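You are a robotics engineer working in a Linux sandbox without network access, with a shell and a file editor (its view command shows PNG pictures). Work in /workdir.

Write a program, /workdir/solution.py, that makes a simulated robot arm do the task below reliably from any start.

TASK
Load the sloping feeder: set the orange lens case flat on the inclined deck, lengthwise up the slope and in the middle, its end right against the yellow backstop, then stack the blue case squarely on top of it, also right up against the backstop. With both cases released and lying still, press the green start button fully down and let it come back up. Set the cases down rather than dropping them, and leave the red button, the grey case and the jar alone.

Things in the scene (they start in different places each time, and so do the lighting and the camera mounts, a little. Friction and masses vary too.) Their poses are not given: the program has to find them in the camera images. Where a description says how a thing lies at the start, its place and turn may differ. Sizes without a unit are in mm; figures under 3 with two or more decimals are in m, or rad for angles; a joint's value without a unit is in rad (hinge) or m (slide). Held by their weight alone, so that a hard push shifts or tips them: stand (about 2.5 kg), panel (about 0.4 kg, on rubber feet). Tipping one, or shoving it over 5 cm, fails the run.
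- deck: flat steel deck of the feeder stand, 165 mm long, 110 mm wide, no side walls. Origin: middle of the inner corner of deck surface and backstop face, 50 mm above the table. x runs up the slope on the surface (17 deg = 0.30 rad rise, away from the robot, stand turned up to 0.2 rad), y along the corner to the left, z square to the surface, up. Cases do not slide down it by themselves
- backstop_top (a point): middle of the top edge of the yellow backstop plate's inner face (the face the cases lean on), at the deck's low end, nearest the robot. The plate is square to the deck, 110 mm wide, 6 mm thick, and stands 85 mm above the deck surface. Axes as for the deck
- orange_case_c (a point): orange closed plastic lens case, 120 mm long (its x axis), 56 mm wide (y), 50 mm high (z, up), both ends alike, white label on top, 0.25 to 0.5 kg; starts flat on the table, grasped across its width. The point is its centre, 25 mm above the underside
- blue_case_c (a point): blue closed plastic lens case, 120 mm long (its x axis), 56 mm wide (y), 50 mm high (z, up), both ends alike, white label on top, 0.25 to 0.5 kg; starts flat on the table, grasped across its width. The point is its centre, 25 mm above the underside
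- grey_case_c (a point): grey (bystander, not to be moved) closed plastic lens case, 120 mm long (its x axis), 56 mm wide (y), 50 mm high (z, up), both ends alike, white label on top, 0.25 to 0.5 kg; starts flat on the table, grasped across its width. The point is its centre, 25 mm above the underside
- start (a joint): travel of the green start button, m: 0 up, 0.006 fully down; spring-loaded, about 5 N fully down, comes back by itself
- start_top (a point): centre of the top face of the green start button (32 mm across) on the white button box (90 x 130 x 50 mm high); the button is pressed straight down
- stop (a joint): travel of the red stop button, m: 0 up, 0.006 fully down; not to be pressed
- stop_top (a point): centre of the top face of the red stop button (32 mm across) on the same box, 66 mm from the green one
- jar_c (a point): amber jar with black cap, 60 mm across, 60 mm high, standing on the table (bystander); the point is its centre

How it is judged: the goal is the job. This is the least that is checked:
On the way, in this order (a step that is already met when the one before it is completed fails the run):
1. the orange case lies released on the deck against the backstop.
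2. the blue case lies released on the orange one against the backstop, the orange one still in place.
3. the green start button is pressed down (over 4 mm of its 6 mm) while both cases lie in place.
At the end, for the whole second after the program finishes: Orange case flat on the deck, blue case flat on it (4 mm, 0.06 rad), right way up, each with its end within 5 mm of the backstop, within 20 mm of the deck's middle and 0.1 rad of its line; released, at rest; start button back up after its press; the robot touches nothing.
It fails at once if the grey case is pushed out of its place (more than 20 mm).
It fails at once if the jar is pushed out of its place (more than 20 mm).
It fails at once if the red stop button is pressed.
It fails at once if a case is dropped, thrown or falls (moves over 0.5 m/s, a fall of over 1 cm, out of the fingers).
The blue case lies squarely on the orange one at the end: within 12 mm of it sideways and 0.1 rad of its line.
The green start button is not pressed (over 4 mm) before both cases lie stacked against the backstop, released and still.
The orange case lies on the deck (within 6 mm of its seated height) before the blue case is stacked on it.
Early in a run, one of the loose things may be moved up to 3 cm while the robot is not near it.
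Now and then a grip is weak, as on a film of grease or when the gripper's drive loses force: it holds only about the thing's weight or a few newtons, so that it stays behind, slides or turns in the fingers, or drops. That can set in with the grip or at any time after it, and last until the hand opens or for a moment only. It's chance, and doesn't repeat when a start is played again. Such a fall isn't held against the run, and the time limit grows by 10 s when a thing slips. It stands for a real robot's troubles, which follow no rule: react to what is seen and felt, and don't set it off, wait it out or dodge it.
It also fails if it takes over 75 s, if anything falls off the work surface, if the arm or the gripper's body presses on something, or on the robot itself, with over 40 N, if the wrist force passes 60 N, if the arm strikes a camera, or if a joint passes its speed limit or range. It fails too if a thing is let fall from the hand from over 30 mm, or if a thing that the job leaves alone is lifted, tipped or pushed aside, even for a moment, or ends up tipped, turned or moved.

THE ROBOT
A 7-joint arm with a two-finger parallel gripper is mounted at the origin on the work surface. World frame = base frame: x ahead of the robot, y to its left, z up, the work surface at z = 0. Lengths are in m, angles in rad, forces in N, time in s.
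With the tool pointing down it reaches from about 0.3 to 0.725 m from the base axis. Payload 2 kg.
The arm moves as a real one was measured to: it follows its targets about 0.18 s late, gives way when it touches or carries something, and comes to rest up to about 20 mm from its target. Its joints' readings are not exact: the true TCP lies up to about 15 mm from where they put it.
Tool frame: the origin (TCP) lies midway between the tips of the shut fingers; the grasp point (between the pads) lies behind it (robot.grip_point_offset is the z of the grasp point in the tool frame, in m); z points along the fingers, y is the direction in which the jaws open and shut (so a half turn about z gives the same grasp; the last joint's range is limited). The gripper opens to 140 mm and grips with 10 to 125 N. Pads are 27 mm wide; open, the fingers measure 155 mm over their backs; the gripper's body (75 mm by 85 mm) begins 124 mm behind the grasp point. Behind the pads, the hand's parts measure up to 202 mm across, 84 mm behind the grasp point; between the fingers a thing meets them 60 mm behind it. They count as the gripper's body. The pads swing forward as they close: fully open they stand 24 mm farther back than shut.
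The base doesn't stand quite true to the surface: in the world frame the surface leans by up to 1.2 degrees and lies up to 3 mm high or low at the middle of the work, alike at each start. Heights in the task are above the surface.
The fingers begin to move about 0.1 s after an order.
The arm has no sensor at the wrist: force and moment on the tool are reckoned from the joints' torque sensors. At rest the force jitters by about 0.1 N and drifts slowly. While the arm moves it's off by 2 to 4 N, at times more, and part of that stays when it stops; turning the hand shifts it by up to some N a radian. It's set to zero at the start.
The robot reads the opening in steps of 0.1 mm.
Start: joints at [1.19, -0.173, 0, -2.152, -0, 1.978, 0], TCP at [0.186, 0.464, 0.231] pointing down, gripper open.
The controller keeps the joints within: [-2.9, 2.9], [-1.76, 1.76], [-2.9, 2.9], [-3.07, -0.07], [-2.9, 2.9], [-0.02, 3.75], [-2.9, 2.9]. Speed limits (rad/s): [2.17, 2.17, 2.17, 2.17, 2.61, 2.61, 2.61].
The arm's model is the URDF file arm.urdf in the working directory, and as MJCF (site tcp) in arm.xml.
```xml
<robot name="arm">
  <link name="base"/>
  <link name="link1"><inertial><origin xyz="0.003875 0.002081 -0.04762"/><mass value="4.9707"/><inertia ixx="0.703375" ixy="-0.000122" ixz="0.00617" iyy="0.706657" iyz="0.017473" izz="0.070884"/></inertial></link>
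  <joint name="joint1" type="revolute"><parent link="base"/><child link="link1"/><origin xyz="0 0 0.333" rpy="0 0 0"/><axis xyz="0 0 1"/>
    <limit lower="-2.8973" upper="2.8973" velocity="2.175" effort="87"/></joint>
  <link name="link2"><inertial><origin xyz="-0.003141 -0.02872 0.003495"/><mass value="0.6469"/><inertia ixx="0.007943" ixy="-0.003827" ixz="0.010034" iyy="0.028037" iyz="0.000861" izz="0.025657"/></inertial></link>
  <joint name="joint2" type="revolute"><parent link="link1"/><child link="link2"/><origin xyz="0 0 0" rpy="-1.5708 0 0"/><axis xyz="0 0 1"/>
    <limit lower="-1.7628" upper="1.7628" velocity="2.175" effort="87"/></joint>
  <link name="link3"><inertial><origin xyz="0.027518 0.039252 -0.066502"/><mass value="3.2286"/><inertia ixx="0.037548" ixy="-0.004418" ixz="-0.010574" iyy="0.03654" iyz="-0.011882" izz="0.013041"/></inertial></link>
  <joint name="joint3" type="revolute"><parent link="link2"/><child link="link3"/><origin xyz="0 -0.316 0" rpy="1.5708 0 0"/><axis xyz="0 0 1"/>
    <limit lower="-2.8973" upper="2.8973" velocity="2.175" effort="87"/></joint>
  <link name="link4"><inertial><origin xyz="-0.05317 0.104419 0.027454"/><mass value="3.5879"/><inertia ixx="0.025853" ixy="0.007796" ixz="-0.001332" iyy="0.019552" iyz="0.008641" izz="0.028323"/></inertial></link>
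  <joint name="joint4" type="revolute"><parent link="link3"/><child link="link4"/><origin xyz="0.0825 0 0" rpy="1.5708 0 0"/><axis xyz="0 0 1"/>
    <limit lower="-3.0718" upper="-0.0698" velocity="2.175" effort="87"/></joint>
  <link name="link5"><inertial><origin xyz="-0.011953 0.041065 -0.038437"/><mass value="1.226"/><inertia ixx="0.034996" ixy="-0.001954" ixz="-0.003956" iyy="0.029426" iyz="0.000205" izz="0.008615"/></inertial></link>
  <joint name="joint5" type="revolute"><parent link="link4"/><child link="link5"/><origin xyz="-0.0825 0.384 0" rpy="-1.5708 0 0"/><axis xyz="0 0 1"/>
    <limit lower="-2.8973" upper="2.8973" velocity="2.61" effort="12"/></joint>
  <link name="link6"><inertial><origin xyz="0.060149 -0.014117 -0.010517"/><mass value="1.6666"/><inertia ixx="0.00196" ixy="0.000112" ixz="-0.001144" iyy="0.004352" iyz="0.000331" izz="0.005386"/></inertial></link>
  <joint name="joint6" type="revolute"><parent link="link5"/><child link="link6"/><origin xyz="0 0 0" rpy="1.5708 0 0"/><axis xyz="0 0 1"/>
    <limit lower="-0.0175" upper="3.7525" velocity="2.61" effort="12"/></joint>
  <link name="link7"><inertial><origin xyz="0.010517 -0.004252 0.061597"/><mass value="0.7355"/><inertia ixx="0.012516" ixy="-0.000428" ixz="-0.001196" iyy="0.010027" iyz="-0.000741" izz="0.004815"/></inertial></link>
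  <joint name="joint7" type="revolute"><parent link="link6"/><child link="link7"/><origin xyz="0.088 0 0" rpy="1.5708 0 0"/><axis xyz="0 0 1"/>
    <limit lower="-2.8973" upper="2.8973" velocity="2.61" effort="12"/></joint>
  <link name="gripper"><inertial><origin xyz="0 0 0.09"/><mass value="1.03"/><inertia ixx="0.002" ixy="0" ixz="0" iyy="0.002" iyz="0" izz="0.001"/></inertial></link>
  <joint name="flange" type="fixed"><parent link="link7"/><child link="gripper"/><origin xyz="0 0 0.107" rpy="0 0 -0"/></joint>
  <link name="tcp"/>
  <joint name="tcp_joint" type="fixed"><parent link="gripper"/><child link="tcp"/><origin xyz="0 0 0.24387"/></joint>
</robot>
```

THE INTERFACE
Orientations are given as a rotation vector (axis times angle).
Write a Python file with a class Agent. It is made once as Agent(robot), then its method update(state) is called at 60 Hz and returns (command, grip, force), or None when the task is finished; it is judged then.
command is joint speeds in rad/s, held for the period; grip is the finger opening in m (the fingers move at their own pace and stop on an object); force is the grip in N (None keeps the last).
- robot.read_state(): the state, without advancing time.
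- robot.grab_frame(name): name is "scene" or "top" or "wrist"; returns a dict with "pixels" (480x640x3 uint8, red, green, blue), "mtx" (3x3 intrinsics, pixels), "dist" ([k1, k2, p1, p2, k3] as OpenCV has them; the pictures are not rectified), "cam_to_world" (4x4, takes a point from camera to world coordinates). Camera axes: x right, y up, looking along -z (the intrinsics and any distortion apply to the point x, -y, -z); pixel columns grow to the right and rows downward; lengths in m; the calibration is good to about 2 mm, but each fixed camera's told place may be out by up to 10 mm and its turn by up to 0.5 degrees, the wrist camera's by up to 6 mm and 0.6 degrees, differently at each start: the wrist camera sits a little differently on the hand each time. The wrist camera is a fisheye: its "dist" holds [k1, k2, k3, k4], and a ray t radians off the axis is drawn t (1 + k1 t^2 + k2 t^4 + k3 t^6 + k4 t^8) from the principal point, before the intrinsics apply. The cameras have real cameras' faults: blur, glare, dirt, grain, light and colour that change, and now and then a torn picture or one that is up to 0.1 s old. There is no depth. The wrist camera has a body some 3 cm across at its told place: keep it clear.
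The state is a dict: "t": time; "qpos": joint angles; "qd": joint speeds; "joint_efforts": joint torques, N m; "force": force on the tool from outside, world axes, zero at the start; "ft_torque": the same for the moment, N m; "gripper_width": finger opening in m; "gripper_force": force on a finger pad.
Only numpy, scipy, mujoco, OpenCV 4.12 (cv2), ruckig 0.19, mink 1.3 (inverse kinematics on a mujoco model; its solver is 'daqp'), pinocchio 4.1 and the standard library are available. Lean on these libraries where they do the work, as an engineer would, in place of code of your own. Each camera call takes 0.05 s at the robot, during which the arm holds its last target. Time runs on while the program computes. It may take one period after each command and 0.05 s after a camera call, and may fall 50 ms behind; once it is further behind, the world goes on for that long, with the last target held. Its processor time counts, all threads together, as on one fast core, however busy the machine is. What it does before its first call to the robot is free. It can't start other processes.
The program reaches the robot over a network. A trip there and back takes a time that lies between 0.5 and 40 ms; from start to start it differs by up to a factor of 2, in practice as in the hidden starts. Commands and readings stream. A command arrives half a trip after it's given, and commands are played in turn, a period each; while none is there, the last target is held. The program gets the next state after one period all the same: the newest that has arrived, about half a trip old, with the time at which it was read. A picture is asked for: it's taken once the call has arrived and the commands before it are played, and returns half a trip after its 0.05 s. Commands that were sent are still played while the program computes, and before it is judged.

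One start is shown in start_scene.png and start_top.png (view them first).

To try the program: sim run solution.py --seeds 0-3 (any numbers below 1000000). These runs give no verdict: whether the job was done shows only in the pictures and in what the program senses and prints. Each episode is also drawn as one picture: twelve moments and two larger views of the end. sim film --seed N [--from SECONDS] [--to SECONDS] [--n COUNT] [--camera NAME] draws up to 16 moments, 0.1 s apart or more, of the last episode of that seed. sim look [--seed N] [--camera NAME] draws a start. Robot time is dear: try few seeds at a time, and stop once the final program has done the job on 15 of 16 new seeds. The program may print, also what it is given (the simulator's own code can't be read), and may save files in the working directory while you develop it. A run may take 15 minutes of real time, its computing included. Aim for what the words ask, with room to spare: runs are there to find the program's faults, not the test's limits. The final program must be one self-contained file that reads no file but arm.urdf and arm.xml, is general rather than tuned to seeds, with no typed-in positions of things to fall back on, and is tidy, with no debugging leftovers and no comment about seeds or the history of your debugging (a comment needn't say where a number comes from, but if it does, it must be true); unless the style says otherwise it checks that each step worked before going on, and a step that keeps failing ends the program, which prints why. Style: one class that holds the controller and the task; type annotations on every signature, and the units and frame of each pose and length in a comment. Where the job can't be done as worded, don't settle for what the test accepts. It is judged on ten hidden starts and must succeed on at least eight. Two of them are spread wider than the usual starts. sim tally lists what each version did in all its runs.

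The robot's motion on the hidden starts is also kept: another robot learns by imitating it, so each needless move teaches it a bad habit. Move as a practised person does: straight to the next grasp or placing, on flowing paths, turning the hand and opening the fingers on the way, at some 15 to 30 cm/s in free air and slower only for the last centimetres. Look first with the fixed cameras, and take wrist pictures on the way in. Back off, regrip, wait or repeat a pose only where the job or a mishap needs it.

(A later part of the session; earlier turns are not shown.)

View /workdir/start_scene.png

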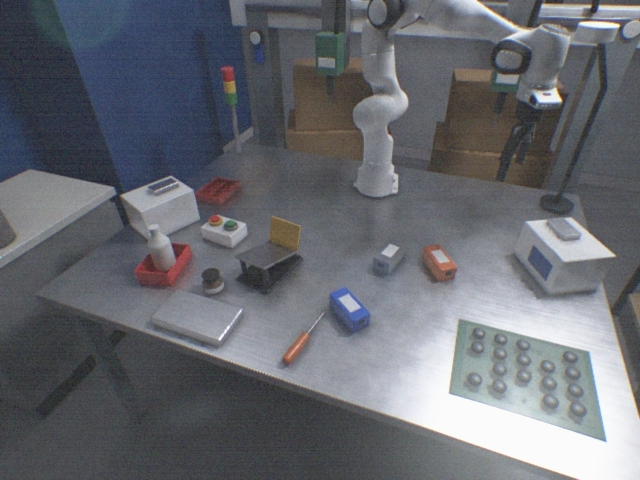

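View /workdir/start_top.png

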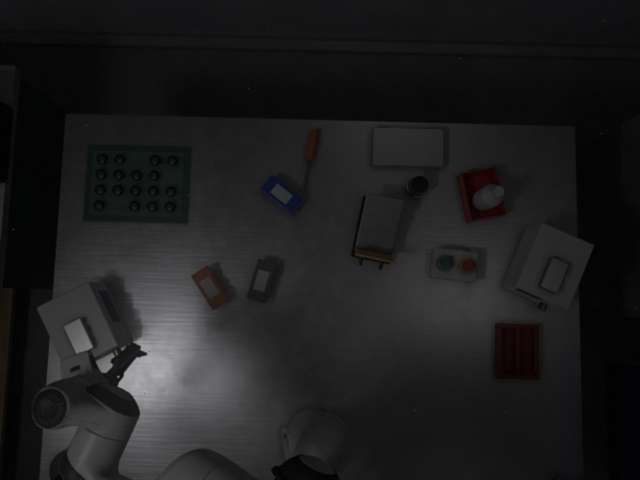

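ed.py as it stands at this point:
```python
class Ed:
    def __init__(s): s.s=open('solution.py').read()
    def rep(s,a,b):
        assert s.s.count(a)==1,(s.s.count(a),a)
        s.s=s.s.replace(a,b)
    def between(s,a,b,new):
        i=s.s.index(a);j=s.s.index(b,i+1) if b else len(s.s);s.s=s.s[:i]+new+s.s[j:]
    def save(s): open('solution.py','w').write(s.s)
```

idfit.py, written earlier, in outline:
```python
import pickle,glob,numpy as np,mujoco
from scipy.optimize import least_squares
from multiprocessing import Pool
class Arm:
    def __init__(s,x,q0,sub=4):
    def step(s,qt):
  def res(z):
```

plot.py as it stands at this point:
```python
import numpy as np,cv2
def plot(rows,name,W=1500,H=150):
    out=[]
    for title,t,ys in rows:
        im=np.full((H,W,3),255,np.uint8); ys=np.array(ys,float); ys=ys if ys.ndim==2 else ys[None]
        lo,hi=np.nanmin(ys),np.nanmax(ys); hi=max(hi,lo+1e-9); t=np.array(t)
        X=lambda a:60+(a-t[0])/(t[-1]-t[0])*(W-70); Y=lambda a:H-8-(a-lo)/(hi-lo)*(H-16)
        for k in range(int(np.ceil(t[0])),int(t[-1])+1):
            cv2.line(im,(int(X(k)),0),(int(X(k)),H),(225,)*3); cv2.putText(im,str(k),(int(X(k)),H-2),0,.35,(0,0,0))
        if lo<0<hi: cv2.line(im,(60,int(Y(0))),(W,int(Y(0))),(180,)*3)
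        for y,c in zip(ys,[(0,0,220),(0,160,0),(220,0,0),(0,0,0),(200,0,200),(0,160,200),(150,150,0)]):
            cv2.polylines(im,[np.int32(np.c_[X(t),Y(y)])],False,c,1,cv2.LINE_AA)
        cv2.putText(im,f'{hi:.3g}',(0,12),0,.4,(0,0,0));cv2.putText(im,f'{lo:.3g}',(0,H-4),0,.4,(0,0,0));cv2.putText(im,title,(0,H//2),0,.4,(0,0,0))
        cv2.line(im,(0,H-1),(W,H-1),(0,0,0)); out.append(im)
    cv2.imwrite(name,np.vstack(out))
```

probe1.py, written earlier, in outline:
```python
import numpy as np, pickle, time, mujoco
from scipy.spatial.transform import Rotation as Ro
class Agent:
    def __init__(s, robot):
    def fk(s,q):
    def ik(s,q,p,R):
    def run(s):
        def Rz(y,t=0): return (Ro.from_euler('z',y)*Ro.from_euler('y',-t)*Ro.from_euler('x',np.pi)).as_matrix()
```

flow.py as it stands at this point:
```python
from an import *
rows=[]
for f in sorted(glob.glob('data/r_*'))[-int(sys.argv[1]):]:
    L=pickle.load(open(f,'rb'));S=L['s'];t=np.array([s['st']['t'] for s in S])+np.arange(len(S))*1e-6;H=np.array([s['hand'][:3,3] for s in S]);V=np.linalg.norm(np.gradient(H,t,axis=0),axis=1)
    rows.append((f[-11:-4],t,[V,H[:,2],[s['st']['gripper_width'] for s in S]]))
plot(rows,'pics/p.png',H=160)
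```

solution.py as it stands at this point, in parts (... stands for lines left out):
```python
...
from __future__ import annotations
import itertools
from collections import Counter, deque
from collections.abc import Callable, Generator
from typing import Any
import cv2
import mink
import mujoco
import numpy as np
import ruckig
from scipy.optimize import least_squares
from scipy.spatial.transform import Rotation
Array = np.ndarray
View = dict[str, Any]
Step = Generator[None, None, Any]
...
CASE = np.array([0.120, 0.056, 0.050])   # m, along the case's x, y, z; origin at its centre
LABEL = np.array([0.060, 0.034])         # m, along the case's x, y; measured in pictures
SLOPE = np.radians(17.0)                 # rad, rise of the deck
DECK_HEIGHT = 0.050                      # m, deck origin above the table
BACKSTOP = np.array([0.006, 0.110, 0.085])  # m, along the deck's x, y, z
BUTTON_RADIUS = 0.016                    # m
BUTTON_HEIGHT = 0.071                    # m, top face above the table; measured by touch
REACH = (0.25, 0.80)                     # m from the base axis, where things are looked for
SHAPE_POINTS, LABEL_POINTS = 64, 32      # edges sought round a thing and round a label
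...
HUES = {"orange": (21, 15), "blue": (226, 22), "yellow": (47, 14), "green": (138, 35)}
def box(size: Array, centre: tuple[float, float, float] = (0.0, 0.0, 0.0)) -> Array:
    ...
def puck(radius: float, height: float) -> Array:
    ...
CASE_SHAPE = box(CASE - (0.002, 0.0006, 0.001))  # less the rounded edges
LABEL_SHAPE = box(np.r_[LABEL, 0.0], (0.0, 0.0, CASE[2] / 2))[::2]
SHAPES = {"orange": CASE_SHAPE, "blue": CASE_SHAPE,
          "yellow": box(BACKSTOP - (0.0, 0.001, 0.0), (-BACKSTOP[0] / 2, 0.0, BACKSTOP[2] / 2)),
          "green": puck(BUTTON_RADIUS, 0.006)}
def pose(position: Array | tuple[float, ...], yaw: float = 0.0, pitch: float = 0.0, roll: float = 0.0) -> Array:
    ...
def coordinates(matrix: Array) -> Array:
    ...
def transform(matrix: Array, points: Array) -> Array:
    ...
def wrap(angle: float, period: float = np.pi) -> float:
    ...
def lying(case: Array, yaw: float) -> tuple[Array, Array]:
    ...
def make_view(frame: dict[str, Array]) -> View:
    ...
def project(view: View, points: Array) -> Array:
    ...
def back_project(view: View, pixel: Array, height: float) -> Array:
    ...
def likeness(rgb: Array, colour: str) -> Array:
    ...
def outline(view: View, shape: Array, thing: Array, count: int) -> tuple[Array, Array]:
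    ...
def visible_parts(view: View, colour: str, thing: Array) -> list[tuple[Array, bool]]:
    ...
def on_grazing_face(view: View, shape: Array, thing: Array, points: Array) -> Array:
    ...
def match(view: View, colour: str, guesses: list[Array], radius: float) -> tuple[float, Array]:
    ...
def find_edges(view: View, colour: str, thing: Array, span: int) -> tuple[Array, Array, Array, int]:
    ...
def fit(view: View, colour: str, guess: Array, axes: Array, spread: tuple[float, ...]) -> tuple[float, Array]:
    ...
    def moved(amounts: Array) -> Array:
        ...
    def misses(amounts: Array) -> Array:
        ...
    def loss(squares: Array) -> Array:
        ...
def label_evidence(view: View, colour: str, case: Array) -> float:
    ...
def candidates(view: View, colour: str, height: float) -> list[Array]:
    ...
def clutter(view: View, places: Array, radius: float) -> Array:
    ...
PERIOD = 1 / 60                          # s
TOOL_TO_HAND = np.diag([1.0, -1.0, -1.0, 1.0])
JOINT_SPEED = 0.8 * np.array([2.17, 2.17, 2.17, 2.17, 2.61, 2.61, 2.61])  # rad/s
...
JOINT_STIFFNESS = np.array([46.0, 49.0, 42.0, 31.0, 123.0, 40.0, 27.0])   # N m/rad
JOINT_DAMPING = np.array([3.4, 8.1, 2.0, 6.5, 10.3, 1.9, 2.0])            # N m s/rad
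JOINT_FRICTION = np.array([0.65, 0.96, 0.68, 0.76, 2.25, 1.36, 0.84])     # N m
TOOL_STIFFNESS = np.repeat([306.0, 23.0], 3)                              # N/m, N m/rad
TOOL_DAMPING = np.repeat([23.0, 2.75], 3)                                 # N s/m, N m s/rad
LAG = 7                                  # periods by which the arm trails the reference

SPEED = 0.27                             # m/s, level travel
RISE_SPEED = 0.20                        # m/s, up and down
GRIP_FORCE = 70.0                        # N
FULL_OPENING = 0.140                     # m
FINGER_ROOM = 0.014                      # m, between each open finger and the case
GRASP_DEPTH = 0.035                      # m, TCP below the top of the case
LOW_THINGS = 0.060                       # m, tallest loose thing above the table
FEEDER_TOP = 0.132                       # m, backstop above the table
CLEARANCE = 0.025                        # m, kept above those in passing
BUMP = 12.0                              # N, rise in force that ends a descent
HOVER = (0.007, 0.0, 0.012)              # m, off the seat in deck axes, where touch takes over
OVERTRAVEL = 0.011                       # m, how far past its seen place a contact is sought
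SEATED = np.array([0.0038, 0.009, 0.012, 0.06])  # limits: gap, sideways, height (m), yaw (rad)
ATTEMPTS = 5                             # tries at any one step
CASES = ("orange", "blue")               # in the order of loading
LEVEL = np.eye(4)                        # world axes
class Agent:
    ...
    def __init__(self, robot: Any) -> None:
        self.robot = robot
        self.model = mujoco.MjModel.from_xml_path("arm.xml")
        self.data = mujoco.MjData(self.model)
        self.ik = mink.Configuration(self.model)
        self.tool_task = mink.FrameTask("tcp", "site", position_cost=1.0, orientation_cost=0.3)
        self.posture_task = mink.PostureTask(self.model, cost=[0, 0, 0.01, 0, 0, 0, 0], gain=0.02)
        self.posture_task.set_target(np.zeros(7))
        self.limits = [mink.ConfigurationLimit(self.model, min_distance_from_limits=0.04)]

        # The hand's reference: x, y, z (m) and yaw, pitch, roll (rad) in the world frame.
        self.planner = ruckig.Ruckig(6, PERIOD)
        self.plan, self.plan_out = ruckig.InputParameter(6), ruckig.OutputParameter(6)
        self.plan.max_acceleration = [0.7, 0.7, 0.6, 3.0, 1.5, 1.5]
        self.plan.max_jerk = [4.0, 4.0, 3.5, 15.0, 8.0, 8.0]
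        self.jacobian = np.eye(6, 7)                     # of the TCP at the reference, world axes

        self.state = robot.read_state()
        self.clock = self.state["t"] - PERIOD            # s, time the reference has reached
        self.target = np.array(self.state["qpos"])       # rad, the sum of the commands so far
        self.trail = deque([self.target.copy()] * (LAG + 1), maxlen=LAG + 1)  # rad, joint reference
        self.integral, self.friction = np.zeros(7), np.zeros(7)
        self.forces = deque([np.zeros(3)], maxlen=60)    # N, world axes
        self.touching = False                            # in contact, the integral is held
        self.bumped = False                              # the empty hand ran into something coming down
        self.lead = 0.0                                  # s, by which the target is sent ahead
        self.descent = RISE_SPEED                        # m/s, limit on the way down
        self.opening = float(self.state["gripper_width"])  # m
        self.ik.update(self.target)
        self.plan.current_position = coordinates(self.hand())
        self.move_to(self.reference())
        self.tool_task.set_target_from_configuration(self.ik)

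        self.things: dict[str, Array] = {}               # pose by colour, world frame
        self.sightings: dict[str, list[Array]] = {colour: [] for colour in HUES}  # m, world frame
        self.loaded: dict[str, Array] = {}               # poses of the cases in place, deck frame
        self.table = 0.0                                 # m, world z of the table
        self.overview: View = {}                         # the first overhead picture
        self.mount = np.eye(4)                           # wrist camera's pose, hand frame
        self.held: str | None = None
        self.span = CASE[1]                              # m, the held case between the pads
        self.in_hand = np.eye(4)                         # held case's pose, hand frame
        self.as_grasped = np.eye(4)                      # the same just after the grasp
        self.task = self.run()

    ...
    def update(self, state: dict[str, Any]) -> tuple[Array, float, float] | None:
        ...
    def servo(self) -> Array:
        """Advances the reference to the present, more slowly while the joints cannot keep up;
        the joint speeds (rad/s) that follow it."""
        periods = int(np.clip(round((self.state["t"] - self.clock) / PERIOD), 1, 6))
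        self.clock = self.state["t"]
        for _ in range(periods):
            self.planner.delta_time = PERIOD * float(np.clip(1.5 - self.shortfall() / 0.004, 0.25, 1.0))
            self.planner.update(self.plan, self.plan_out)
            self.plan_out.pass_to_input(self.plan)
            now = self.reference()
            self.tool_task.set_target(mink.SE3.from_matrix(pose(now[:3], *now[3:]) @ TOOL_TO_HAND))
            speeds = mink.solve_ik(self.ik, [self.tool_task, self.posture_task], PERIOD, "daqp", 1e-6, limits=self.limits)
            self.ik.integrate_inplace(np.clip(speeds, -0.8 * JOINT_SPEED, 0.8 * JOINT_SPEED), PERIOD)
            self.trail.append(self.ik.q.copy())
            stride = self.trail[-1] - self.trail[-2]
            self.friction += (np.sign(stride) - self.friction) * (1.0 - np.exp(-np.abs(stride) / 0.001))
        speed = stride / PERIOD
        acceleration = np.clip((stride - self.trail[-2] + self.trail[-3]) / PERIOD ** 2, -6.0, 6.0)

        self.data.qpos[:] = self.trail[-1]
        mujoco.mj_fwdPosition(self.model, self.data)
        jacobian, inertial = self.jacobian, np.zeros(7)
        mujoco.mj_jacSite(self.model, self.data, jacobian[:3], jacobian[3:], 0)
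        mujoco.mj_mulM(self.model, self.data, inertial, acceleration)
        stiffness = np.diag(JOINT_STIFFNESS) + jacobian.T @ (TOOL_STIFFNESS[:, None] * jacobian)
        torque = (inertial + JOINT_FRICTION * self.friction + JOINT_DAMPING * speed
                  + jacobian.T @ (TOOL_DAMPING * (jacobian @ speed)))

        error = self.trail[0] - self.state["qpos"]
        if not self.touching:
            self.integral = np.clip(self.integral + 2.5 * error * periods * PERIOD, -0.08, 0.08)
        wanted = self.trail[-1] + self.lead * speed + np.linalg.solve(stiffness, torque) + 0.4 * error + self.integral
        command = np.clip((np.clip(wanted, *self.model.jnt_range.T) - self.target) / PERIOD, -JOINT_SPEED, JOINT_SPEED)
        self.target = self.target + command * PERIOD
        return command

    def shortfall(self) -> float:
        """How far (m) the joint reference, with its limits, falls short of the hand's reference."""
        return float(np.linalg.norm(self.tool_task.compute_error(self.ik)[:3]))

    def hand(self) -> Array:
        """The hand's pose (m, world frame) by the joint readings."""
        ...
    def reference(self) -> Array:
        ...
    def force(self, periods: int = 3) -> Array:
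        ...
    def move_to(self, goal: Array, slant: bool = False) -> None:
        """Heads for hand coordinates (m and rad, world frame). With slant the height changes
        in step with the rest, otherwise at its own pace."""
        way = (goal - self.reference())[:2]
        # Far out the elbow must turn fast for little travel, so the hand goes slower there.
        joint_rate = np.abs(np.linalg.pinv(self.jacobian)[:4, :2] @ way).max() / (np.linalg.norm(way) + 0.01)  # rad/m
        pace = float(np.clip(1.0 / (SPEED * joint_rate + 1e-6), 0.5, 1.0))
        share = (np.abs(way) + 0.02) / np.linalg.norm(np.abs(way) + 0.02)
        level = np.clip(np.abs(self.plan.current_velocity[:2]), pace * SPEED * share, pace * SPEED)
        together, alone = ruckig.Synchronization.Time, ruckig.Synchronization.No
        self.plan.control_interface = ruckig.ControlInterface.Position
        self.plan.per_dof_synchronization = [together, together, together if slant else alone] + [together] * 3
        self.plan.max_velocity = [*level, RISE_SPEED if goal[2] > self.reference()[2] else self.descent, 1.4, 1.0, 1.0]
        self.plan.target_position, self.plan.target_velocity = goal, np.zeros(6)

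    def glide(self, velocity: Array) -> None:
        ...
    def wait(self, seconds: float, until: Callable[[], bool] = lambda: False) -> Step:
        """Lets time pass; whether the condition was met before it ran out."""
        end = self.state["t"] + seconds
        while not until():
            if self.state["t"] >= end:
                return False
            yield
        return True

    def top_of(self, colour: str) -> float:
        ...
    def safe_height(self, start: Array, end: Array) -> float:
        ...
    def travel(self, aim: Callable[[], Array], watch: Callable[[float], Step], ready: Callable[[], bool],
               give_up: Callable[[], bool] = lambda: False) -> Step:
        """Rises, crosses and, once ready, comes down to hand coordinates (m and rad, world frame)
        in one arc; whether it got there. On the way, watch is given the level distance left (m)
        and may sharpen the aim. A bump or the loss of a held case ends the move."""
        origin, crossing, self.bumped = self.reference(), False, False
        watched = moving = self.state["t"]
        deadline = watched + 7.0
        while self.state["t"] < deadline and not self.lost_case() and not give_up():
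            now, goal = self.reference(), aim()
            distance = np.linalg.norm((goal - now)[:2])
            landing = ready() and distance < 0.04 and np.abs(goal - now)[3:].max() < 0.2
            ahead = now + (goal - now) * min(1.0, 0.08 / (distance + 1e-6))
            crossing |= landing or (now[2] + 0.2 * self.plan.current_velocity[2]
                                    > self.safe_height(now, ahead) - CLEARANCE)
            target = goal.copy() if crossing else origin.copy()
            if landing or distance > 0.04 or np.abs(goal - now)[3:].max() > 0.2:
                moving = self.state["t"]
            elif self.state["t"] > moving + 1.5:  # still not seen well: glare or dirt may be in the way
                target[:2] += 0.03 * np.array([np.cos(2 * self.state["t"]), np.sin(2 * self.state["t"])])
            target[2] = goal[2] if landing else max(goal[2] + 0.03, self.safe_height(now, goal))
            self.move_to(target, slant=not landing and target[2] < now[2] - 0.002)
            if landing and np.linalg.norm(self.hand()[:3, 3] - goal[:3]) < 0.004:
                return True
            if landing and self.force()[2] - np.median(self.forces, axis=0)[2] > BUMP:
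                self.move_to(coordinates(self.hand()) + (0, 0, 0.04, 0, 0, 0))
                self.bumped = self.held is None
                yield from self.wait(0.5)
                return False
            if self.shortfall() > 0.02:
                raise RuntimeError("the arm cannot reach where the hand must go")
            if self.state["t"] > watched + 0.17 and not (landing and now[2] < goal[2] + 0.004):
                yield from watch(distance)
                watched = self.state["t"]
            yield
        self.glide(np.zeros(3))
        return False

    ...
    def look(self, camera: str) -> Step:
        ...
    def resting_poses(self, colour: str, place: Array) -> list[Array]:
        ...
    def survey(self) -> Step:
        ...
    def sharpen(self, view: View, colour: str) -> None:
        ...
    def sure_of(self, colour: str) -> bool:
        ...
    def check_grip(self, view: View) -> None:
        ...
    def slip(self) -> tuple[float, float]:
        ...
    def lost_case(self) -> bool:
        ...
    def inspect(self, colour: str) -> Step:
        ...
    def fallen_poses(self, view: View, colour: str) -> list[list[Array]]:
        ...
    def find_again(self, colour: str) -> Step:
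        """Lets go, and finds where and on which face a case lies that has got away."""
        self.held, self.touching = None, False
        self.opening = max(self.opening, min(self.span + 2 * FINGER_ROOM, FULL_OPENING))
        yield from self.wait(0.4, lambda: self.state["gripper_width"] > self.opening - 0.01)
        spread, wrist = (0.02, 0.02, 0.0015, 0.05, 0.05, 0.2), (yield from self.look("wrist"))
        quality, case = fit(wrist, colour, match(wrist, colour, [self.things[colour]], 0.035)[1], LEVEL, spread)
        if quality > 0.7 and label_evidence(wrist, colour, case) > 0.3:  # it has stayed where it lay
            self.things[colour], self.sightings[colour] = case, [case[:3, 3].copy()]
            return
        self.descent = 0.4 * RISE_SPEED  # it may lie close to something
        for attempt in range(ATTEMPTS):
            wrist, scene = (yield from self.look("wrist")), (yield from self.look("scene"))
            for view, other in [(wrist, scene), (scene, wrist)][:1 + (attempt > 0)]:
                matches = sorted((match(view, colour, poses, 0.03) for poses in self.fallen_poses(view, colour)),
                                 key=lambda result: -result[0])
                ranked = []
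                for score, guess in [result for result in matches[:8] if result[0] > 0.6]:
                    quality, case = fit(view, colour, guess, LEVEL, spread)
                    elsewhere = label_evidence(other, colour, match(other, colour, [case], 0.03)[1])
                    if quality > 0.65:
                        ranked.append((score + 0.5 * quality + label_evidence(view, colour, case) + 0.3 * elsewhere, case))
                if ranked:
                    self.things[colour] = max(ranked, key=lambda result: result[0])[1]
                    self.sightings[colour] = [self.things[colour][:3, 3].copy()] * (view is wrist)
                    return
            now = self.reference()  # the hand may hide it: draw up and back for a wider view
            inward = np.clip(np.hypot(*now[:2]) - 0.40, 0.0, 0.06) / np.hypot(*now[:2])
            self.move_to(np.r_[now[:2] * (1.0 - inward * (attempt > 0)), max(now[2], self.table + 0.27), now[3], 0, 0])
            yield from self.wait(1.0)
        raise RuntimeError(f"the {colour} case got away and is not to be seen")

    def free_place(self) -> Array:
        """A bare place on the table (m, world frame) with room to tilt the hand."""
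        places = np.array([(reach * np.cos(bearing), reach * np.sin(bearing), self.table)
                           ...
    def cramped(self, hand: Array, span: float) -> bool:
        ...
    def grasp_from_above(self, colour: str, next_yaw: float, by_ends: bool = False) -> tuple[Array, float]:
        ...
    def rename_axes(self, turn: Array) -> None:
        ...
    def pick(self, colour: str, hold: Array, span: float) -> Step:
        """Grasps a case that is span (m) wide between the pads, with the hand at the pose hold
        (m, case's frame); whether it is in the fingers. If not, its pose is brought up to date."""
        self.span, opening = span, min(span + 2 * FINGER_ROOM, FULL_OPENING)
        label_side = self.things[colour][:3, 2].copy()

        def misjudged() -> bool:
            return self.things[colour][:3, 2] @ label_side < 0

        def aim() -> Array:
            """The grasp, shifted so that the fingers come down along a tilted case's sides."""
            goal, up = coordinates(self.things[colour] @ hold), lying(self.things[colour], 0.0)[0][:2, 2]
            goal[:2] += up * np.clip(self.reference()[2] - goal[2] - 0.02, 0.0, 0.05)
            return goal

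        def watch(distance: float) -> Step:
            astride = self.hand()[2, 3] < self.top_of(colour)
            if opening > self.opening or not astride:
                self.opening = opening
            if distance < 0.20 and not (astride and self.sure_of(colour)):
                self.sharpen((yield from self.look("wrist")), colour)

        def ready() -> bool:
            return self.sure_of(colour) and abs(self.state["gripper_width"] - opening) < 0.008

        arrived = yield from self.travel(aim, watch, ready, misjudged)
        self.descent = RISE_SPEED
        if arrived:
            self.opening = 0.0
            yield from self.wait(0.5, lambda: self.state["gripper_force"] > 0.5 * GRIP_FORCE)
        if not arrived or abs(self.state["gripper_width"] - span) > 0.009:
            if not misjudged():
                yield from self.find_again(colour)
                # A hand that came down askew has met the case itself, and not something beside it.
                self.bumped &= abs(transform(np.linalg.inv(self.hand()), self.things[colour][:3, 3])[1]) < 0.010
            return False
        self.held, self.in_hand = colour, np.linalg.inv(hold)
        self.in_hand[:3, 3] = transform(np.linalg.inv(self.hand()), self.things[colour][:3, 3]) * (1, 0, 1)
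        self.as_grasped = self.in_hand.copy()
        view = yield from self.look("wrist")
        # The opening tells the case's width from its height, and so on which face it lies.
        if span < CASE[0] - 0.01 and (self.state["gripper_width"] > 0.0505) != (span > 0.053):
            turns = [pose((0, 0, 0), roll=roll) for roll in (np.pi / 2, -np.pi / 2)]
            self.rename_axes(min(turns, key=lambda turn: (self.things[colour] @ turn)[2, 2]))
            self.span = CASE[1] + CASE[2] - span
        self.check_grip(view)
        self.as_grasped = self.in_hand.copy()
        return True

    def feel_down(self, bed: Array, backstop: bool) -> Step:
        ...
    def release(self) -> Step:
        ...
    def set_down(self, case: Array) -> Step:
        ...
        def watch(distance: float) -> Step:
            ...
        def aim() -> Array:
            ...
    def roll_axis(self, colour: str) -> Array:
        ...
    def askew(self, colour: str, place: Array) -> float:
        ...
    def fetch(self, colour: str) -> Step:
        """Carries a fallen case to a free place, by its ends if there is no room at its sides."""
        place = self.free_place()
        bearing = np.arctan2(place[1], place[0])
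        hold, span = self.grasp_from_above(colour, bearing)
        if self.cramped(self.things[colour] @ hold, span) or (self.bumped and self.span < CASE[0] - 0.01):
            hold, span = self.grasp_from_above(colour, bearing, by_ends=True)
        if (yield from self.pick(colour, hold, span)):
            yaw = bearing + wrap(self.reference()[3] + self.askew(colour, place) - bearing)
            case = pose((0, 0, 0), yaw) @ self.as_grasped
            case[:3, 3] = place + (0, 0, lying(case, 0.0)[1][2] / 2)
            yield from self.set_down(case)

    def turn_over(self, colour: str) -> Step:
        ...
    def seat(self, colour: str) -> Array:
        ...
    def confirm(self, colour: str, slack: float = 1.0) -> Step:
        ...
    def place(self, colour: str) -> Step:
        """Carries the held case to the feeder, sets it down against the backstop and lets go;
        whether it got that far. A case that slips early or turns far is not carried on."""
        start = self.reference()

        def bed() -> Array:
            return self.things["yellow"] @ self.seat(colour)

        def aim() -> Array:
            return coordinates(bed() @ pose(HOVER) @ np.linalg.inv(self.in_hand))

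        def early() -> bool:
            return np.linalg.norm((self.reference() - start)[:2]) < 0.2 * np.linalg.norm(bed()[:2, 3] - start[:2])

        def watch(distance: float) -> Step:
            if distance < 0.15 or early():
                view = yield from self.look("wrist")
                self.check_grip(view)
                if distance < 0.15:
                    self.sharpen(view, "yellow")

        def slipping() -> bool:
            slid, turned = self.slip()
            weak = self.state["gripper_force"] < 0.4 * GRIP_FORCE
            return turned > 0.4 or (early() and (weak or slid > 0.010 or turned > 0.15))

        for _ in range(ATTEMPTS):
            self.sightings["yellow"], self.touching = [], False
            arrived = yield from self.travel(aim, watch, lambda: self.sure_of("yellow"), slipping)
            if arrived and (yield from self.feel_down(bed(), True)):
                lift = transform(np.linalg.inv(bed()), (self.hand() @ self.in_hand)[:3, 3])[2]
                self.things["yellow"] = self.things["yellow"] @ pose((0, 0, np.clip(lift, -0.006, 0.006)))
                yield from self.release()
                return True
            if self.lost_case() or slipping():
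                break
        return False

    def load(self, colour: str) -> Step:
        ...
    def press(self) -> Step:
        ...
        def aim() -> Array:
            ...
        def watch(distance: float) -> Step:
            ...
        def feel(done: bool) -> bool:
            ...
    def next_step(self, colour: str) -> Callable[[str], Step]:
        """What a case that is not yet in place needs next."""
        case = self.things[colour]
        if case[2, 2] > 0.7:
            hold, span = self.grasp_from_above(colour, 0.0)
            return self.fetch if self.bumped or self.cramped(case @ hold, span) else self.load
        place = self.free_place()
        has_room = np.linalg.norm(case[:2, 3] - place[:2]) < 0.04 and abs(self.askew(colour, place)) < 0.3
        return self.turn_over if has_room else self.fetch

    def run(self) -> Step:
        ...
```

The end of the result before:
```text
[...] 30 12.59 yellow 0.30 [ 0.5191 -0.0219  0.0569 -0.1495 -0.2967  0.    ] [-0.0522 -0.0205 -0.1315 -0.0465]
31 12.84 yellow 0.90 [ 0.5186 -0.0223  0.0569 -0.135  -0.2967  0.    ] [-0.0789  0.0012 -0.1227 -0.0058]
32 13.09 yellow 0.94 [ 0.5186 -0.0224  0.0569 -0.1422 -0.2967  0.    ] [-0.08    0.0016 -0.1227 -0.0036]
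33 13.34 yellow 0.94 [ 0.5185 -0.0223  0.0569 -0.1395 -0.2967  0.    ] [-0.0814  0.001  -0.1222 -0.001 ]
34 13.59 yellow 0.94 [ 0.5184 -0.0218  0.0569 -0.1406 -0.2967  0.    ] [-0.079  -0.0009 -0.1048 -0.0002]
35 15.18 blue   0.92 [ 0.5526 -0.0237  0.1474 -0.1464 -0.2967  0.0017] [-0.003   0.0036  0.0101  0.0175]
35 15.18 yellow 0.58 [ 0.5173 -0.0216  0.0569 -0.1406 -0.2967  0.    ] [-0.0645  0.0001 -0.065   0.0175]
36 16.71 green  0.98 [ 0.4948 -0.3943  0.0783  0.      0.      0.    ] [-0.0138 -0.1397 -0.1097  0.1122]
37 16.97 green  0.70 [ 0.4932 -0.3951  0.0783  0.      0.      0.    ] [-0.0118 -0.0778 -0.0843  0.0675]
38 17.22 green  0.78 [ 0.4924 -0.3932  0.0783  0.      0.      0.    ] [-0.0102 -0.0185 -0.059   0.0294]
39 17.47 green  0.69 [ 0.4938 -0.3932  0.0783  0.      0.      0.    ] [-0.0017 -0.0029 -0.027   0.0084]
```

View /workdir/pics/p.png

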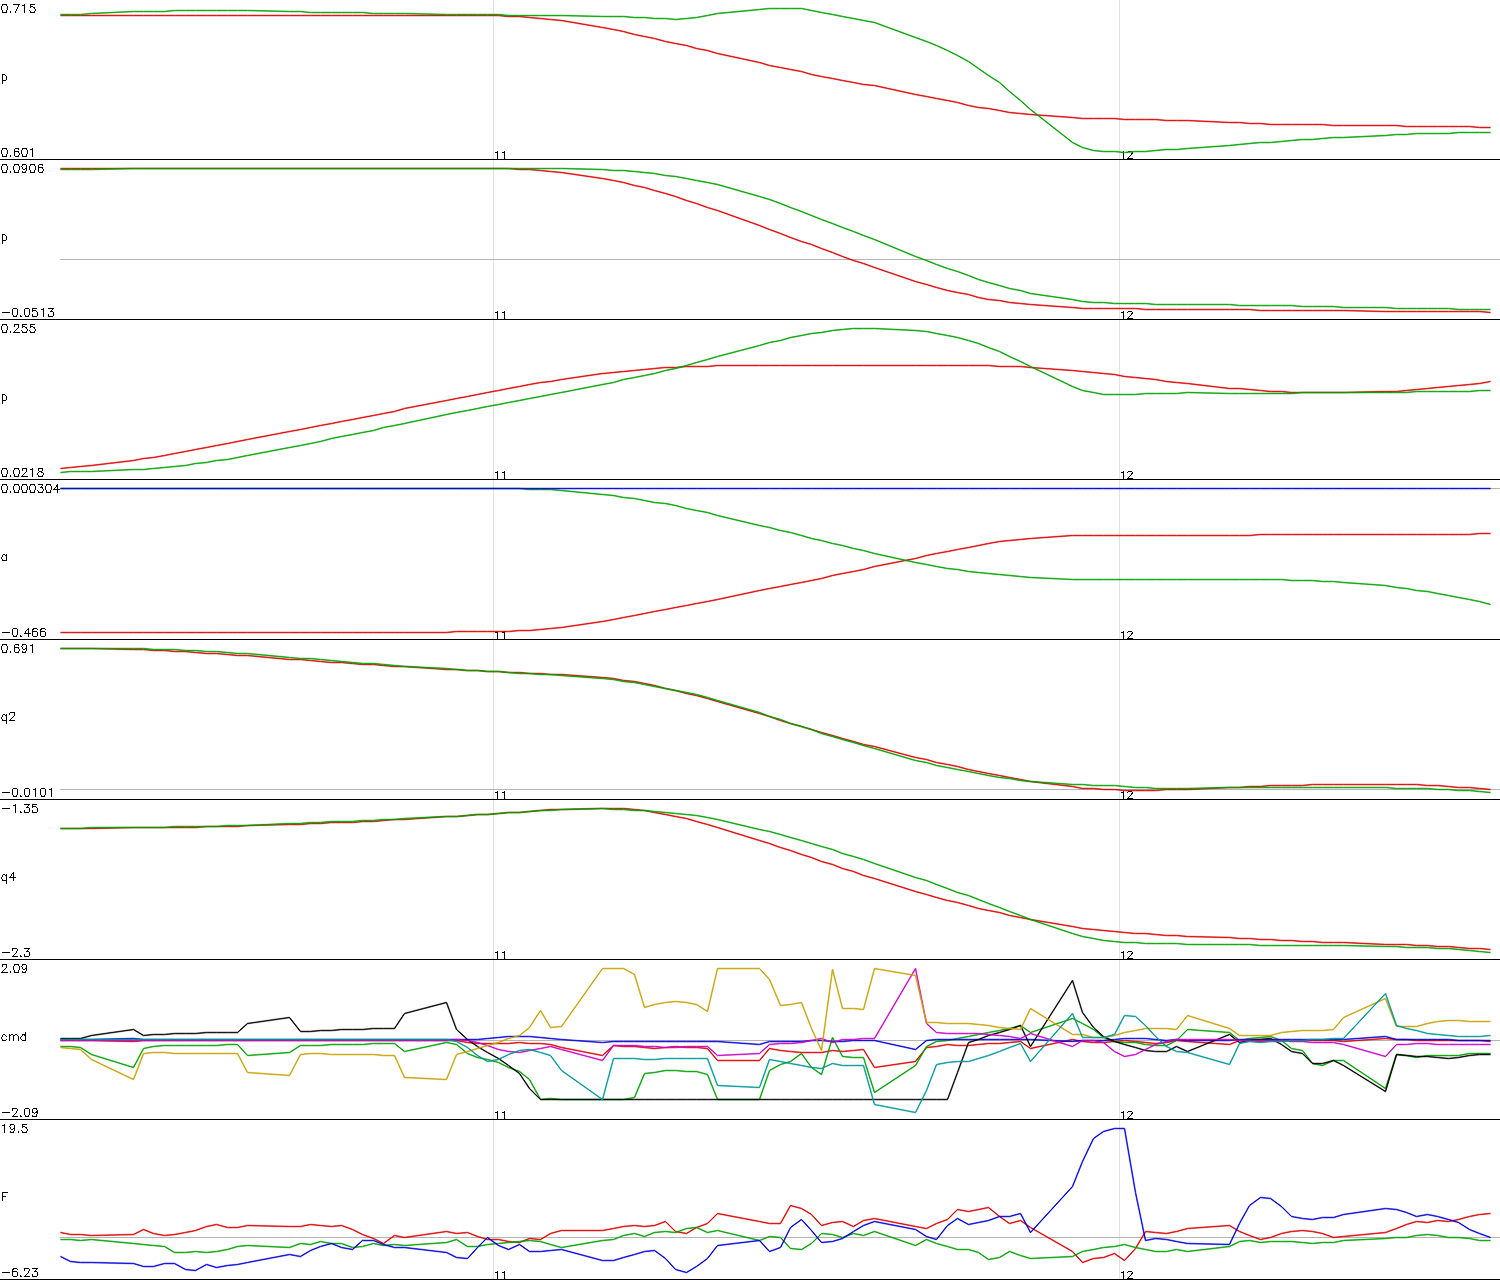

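```bash
cd /workdir; cp solution.py old.py; python - <<'E'
from ed import Ed
e=Ed()
e.between('        way = (goal - self.reference())[:2]','        together, alone','''        now = self.reference()
        way, (yaw, pitch, roll) = (goal - now)[:2], (goal - now)[3:]
        # Far out the elbow must turn fast for little travel, so the hand goes slower there.
        spin = pose((0, 0, 0), now[3])[:3, :3] @ (roll, pitch, yaw)
        joint_time = np.abs(np.linalg.pinv(self.jacobian) @ np.r_[way, 0.0, spin])[:4].max() / ARM_JOINT_PACE  # s
        hand_time = max(np.linalg.norm(way) / SPEED, *np.abs([yaw, pitch, roll]) / TURN_SPEED, 0.1)  # s
        pace = float(np.clip(hand_time / (joint_time + 1e-6), 0.3, 1.0))
        share = (np.abs(way) + 0.02) / np.linalg.norm(np.abs(way) + 0.02)
        level = np.clip(np.abs(self.plan.current_velocity[:2]), pace * SPEED * share, pace * SPEED)
''')
e.rep('RISE_SPEED if goal[2] > self.reference()[2] else self.descent, 1.4, 1.0, 1.0]','RISE_SPEED if goal[2] > now[2] else self.descent, *pace * TURN_SPEED]')
e.rep('RISE_SPEED = 0.20 ','TURN_SPEED = np.array([1.3, 0.9, 0.9])   # rad/s in yaw, pitch and roll\nARM_JOINT_PACE = 0.85                    # rad/s, planned for the first four joints\nRISE_SPEED = 0.20 ')
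e.rep('[4.0, 4.0, 3.5, 15.0, 8.0, 8.0]','[4.5, 4.5, 3.5, 15.0, 6.0, 6.0]')
e.rep('[0.7, 0.7, 0.6, 3.0, 1.5, 1.5]','[0.7, 0.7, 0.6, 3.0, 1.2, 1.2]')
e.between('        if not self.touching:\n','    def shortfall','''        if not self.touching:
            self.integral = np.clip(self.integral + 2.5 * error * periods * PERIOD, -0.08, 0.08)
        wanted = self.trail[-1] + self.lead * speed + np.linalg.solve(stiffness, torque) + 0.4 * error + self.integral
        command = (np.clip(wanted, *self.model.jnt_range.T) - self.target) / PERIOD
        demand = max(np.abs(command / JOINT_SPEED).max(), 1.0)
        self.backlog = (demand - 1.0) * PERIOD
        self.target = self.target + command / demand * PERIOD  # scaled as a whole, to keep to the path
        return command / demand

''')
e.rep('''            self.planner.delta_time = PERIOD * float(np.clip(1.5 - self.shortfall() / 0.004, 0.25, 1.0))
''','''            behind = max(self.shortfall() / 0.003, self.backlog / 0.05)
            self.tempo += 0.1 * (float(np.clip(2.0 - behind, 0.3, 1.0)) - self.tempo)
            self.planner.delta_time = PERIOD * self.tempo
''')
e.rep('''        self.lead = 0.0                                  # s, by''','''        self.backlog = 0.0                               # s of commands that the speed limit holds up
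        self.tempo = 1.0                                 # share of real time by which the reference advances
        self.lead = 0.0                                  # s, by''')
e.rep('''        self.bumped = False                              # the empty hand ran into something coming down
''','''        self.bumps = 0                                   # times the open hand has run into something
''')
e.rep('''               give_up: Callable[[], bool] = lambda: False) -> Step:''','''               give_up: Callable[[], bool] = lambda: False, gate: float = 0.01) -> Step:''')
e.rep('''and may sharpen the aim. A bump or the loss of a held case ends the move."""''','''and may sharpen the aim. The hand is lined up before it is lower than gate (m) above the
        aim. A bump or the loss of a held case ends the move."""''')
e.rep('origin, crossing, self.bumped = self.reference(), False, False','origin, crossing = self.reference(), False')
e.rep('''            target[2] = goal[2] if landing else max(goal[2] + 0.03, self.safe_height(now, goal))
''','''            if landing:
                target[2] = goal[2] + gate * np.clip((distance - 0.005) / 0.005, 0.0, 1.0)
            else:
                target[2] = max(goal[2] + 0.03, self.safe_height(now, goal))
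''')
e.rep('''                self.bumped = self.held is None
''','''                self.bumps += self.held is None
''')
e.rep('''watched + 0.17 and''','''watched + (0.10 if distance < 0.06 and not landing else 0.18) and''')
e.rep('''        arrived = yield from self.travel(aim, watch, ready, misjudged)
        self.descent = RISE_SPEED
''','''        arrived = yield from self.travel(aim, watch, ready, misjudged, GRASP_DEPTH + 0.008)
        self.descent = RISE_SPEED if arrived else CAREFUL_SPEED
''')
e.rep('self.descent = 0.4 * RISE_SPEED','self.descent = CAREFUL_SPEED')
e.rep('GRIP_FORCE = 70.0 ','CAREFUL_SPEED = 0.08                     # m/s, down after a mishap\nGRIP_FORCE = 70.0 ')
e.between('                # A hand that came down askew','            return False','')
e.rep('self.held, self.in_hand = colour, np.linalg.inv(hold)','self.held, self.in_hand, self.bumps = colour, np.linalg.inv(hold), 0')
e.rep('(self.bumped and self.span < CASE[0] - 0.01)','self.bumps in (2, 3)')
e.rep('if self.bumped or self.cramped','if self.bumps >= 2 or self.cramped')
e.rep('''            self.sightings["yellow"], self.touching = [], False
''','''            self.sightings["yellow"], self.touching = self.sightings["yellow"][-1:], False
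''')
e.save()
E
cat > off.py <<'E'
import sys,importlib,numpy as np
from idfit import Arm
from plot import plot
rows=[]
for name in sys.argv[1:]:
  M=importlib.import_module(name);pose=M.pose
  for a,b in [((.712,.09,.02,-.46,0,0),(.61,-.05,.15,-.15,-.3,0)),((.72,.1,.02,1.2,0,0),(.48,-.12,.1,0,-.3,0)),((.42,.1,.02,1.9,0,0),(.62,-.2,.1,0,-.3,0)),((.47,-.12,.1,0,-.3,0),(.72,-.03,.02,1.3,0,0))]:
    class R:
        t=0.
        def read_state(s): return dict(t=s.t,qpos=arm.d.qpos.copy(),force=np.zeros(3),gripper_width=.054,gripper_force=70.)
        def grab_frame(s,n):
            for _ in range(3): s.step()
        def step(s): arm.step(s.qt);s.t+=1/60;log.append((s.t,arm.d.site_xpos[0].copy(),np.abs(arm.d.qvel).max(),A.reference()[:3],getattr(A,'tempo',1)))
    import probe1
    from scipy.spatial.transform import Rotation
    P=probe1.Agent(None);q=np.array([0,.2,0,-2,0,2.2,0.])
    for _ in range(10): q=P.ik(q,np.array(a[:3]),(pose(a[:3],*a[3:])@M.TOOL_TO_HAND)[:3,:3])
    arm=Arm(np.load('armx.npy'),q);r=R();r.qt=q.copy();log=[];M.make_view=lambda f:None;A=M.Agent(r)
    A.things=dict(yellow=pose((b[0]-.05,b[1],.05),0,-.3) if b[4] else pose((a[0]-.05,a[1],.05),0,-.3),orange=pose((0,1,0)),blue=pose((0,1,0)))
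    def watch(d): yield from A.look('wrist')
    A.task=A.travel(lambda:np.array(b),watch,lambda:True)
    while (c:=A.update(r.read_state())) is not None: r.qt=r.qt+c[0]/60;r.step()
    t=np.array([l[0] for l in log]);H=np.array([l[1] for l in log]);Rf=np.array([l[3] for l in log])
    off=np.linalg.norm(H[:,None]-Rf[None],axis=2).min(1);V=np.linalg.norm(np.gradient(H,t,axis=0),axis=1)
    print(name,round(t[-1],2),'offpath',off.max().round(4),'v',V.max().round(2),'qd',max(l[2] for l in log).round(2),min(l[4] for l in log));rows.append((name,t,[V,H[:,2],off*5]))
plot(rows,'pics/p.png',H=120)
E
python off.py old solution
```

View /workdir/pics/p.png

```text
old 2.73 offpath 0.0482 v 0.52 qd 1.57 1
old 2.33 offpath 0.0138 v 0.35 qd 1.24 1
old 2.78 offpath 0.0097 v 0.31 qd 1.22 1
old 2.48 offpath 0.0096 v 0.29 qd 1.43 1
solution 2.4 offpath 0.0054 v 0.23 qd 0.84 1.0
solution 2.7 offpath 0.0072 v 0.27 qd 0.87 1.0
solution 2.77 offpath 0.0094 v 0.31 qd 1.18 1.0
solution 3.02 offpath 0.0066 v 0.21 qd 1.01 1.0
```

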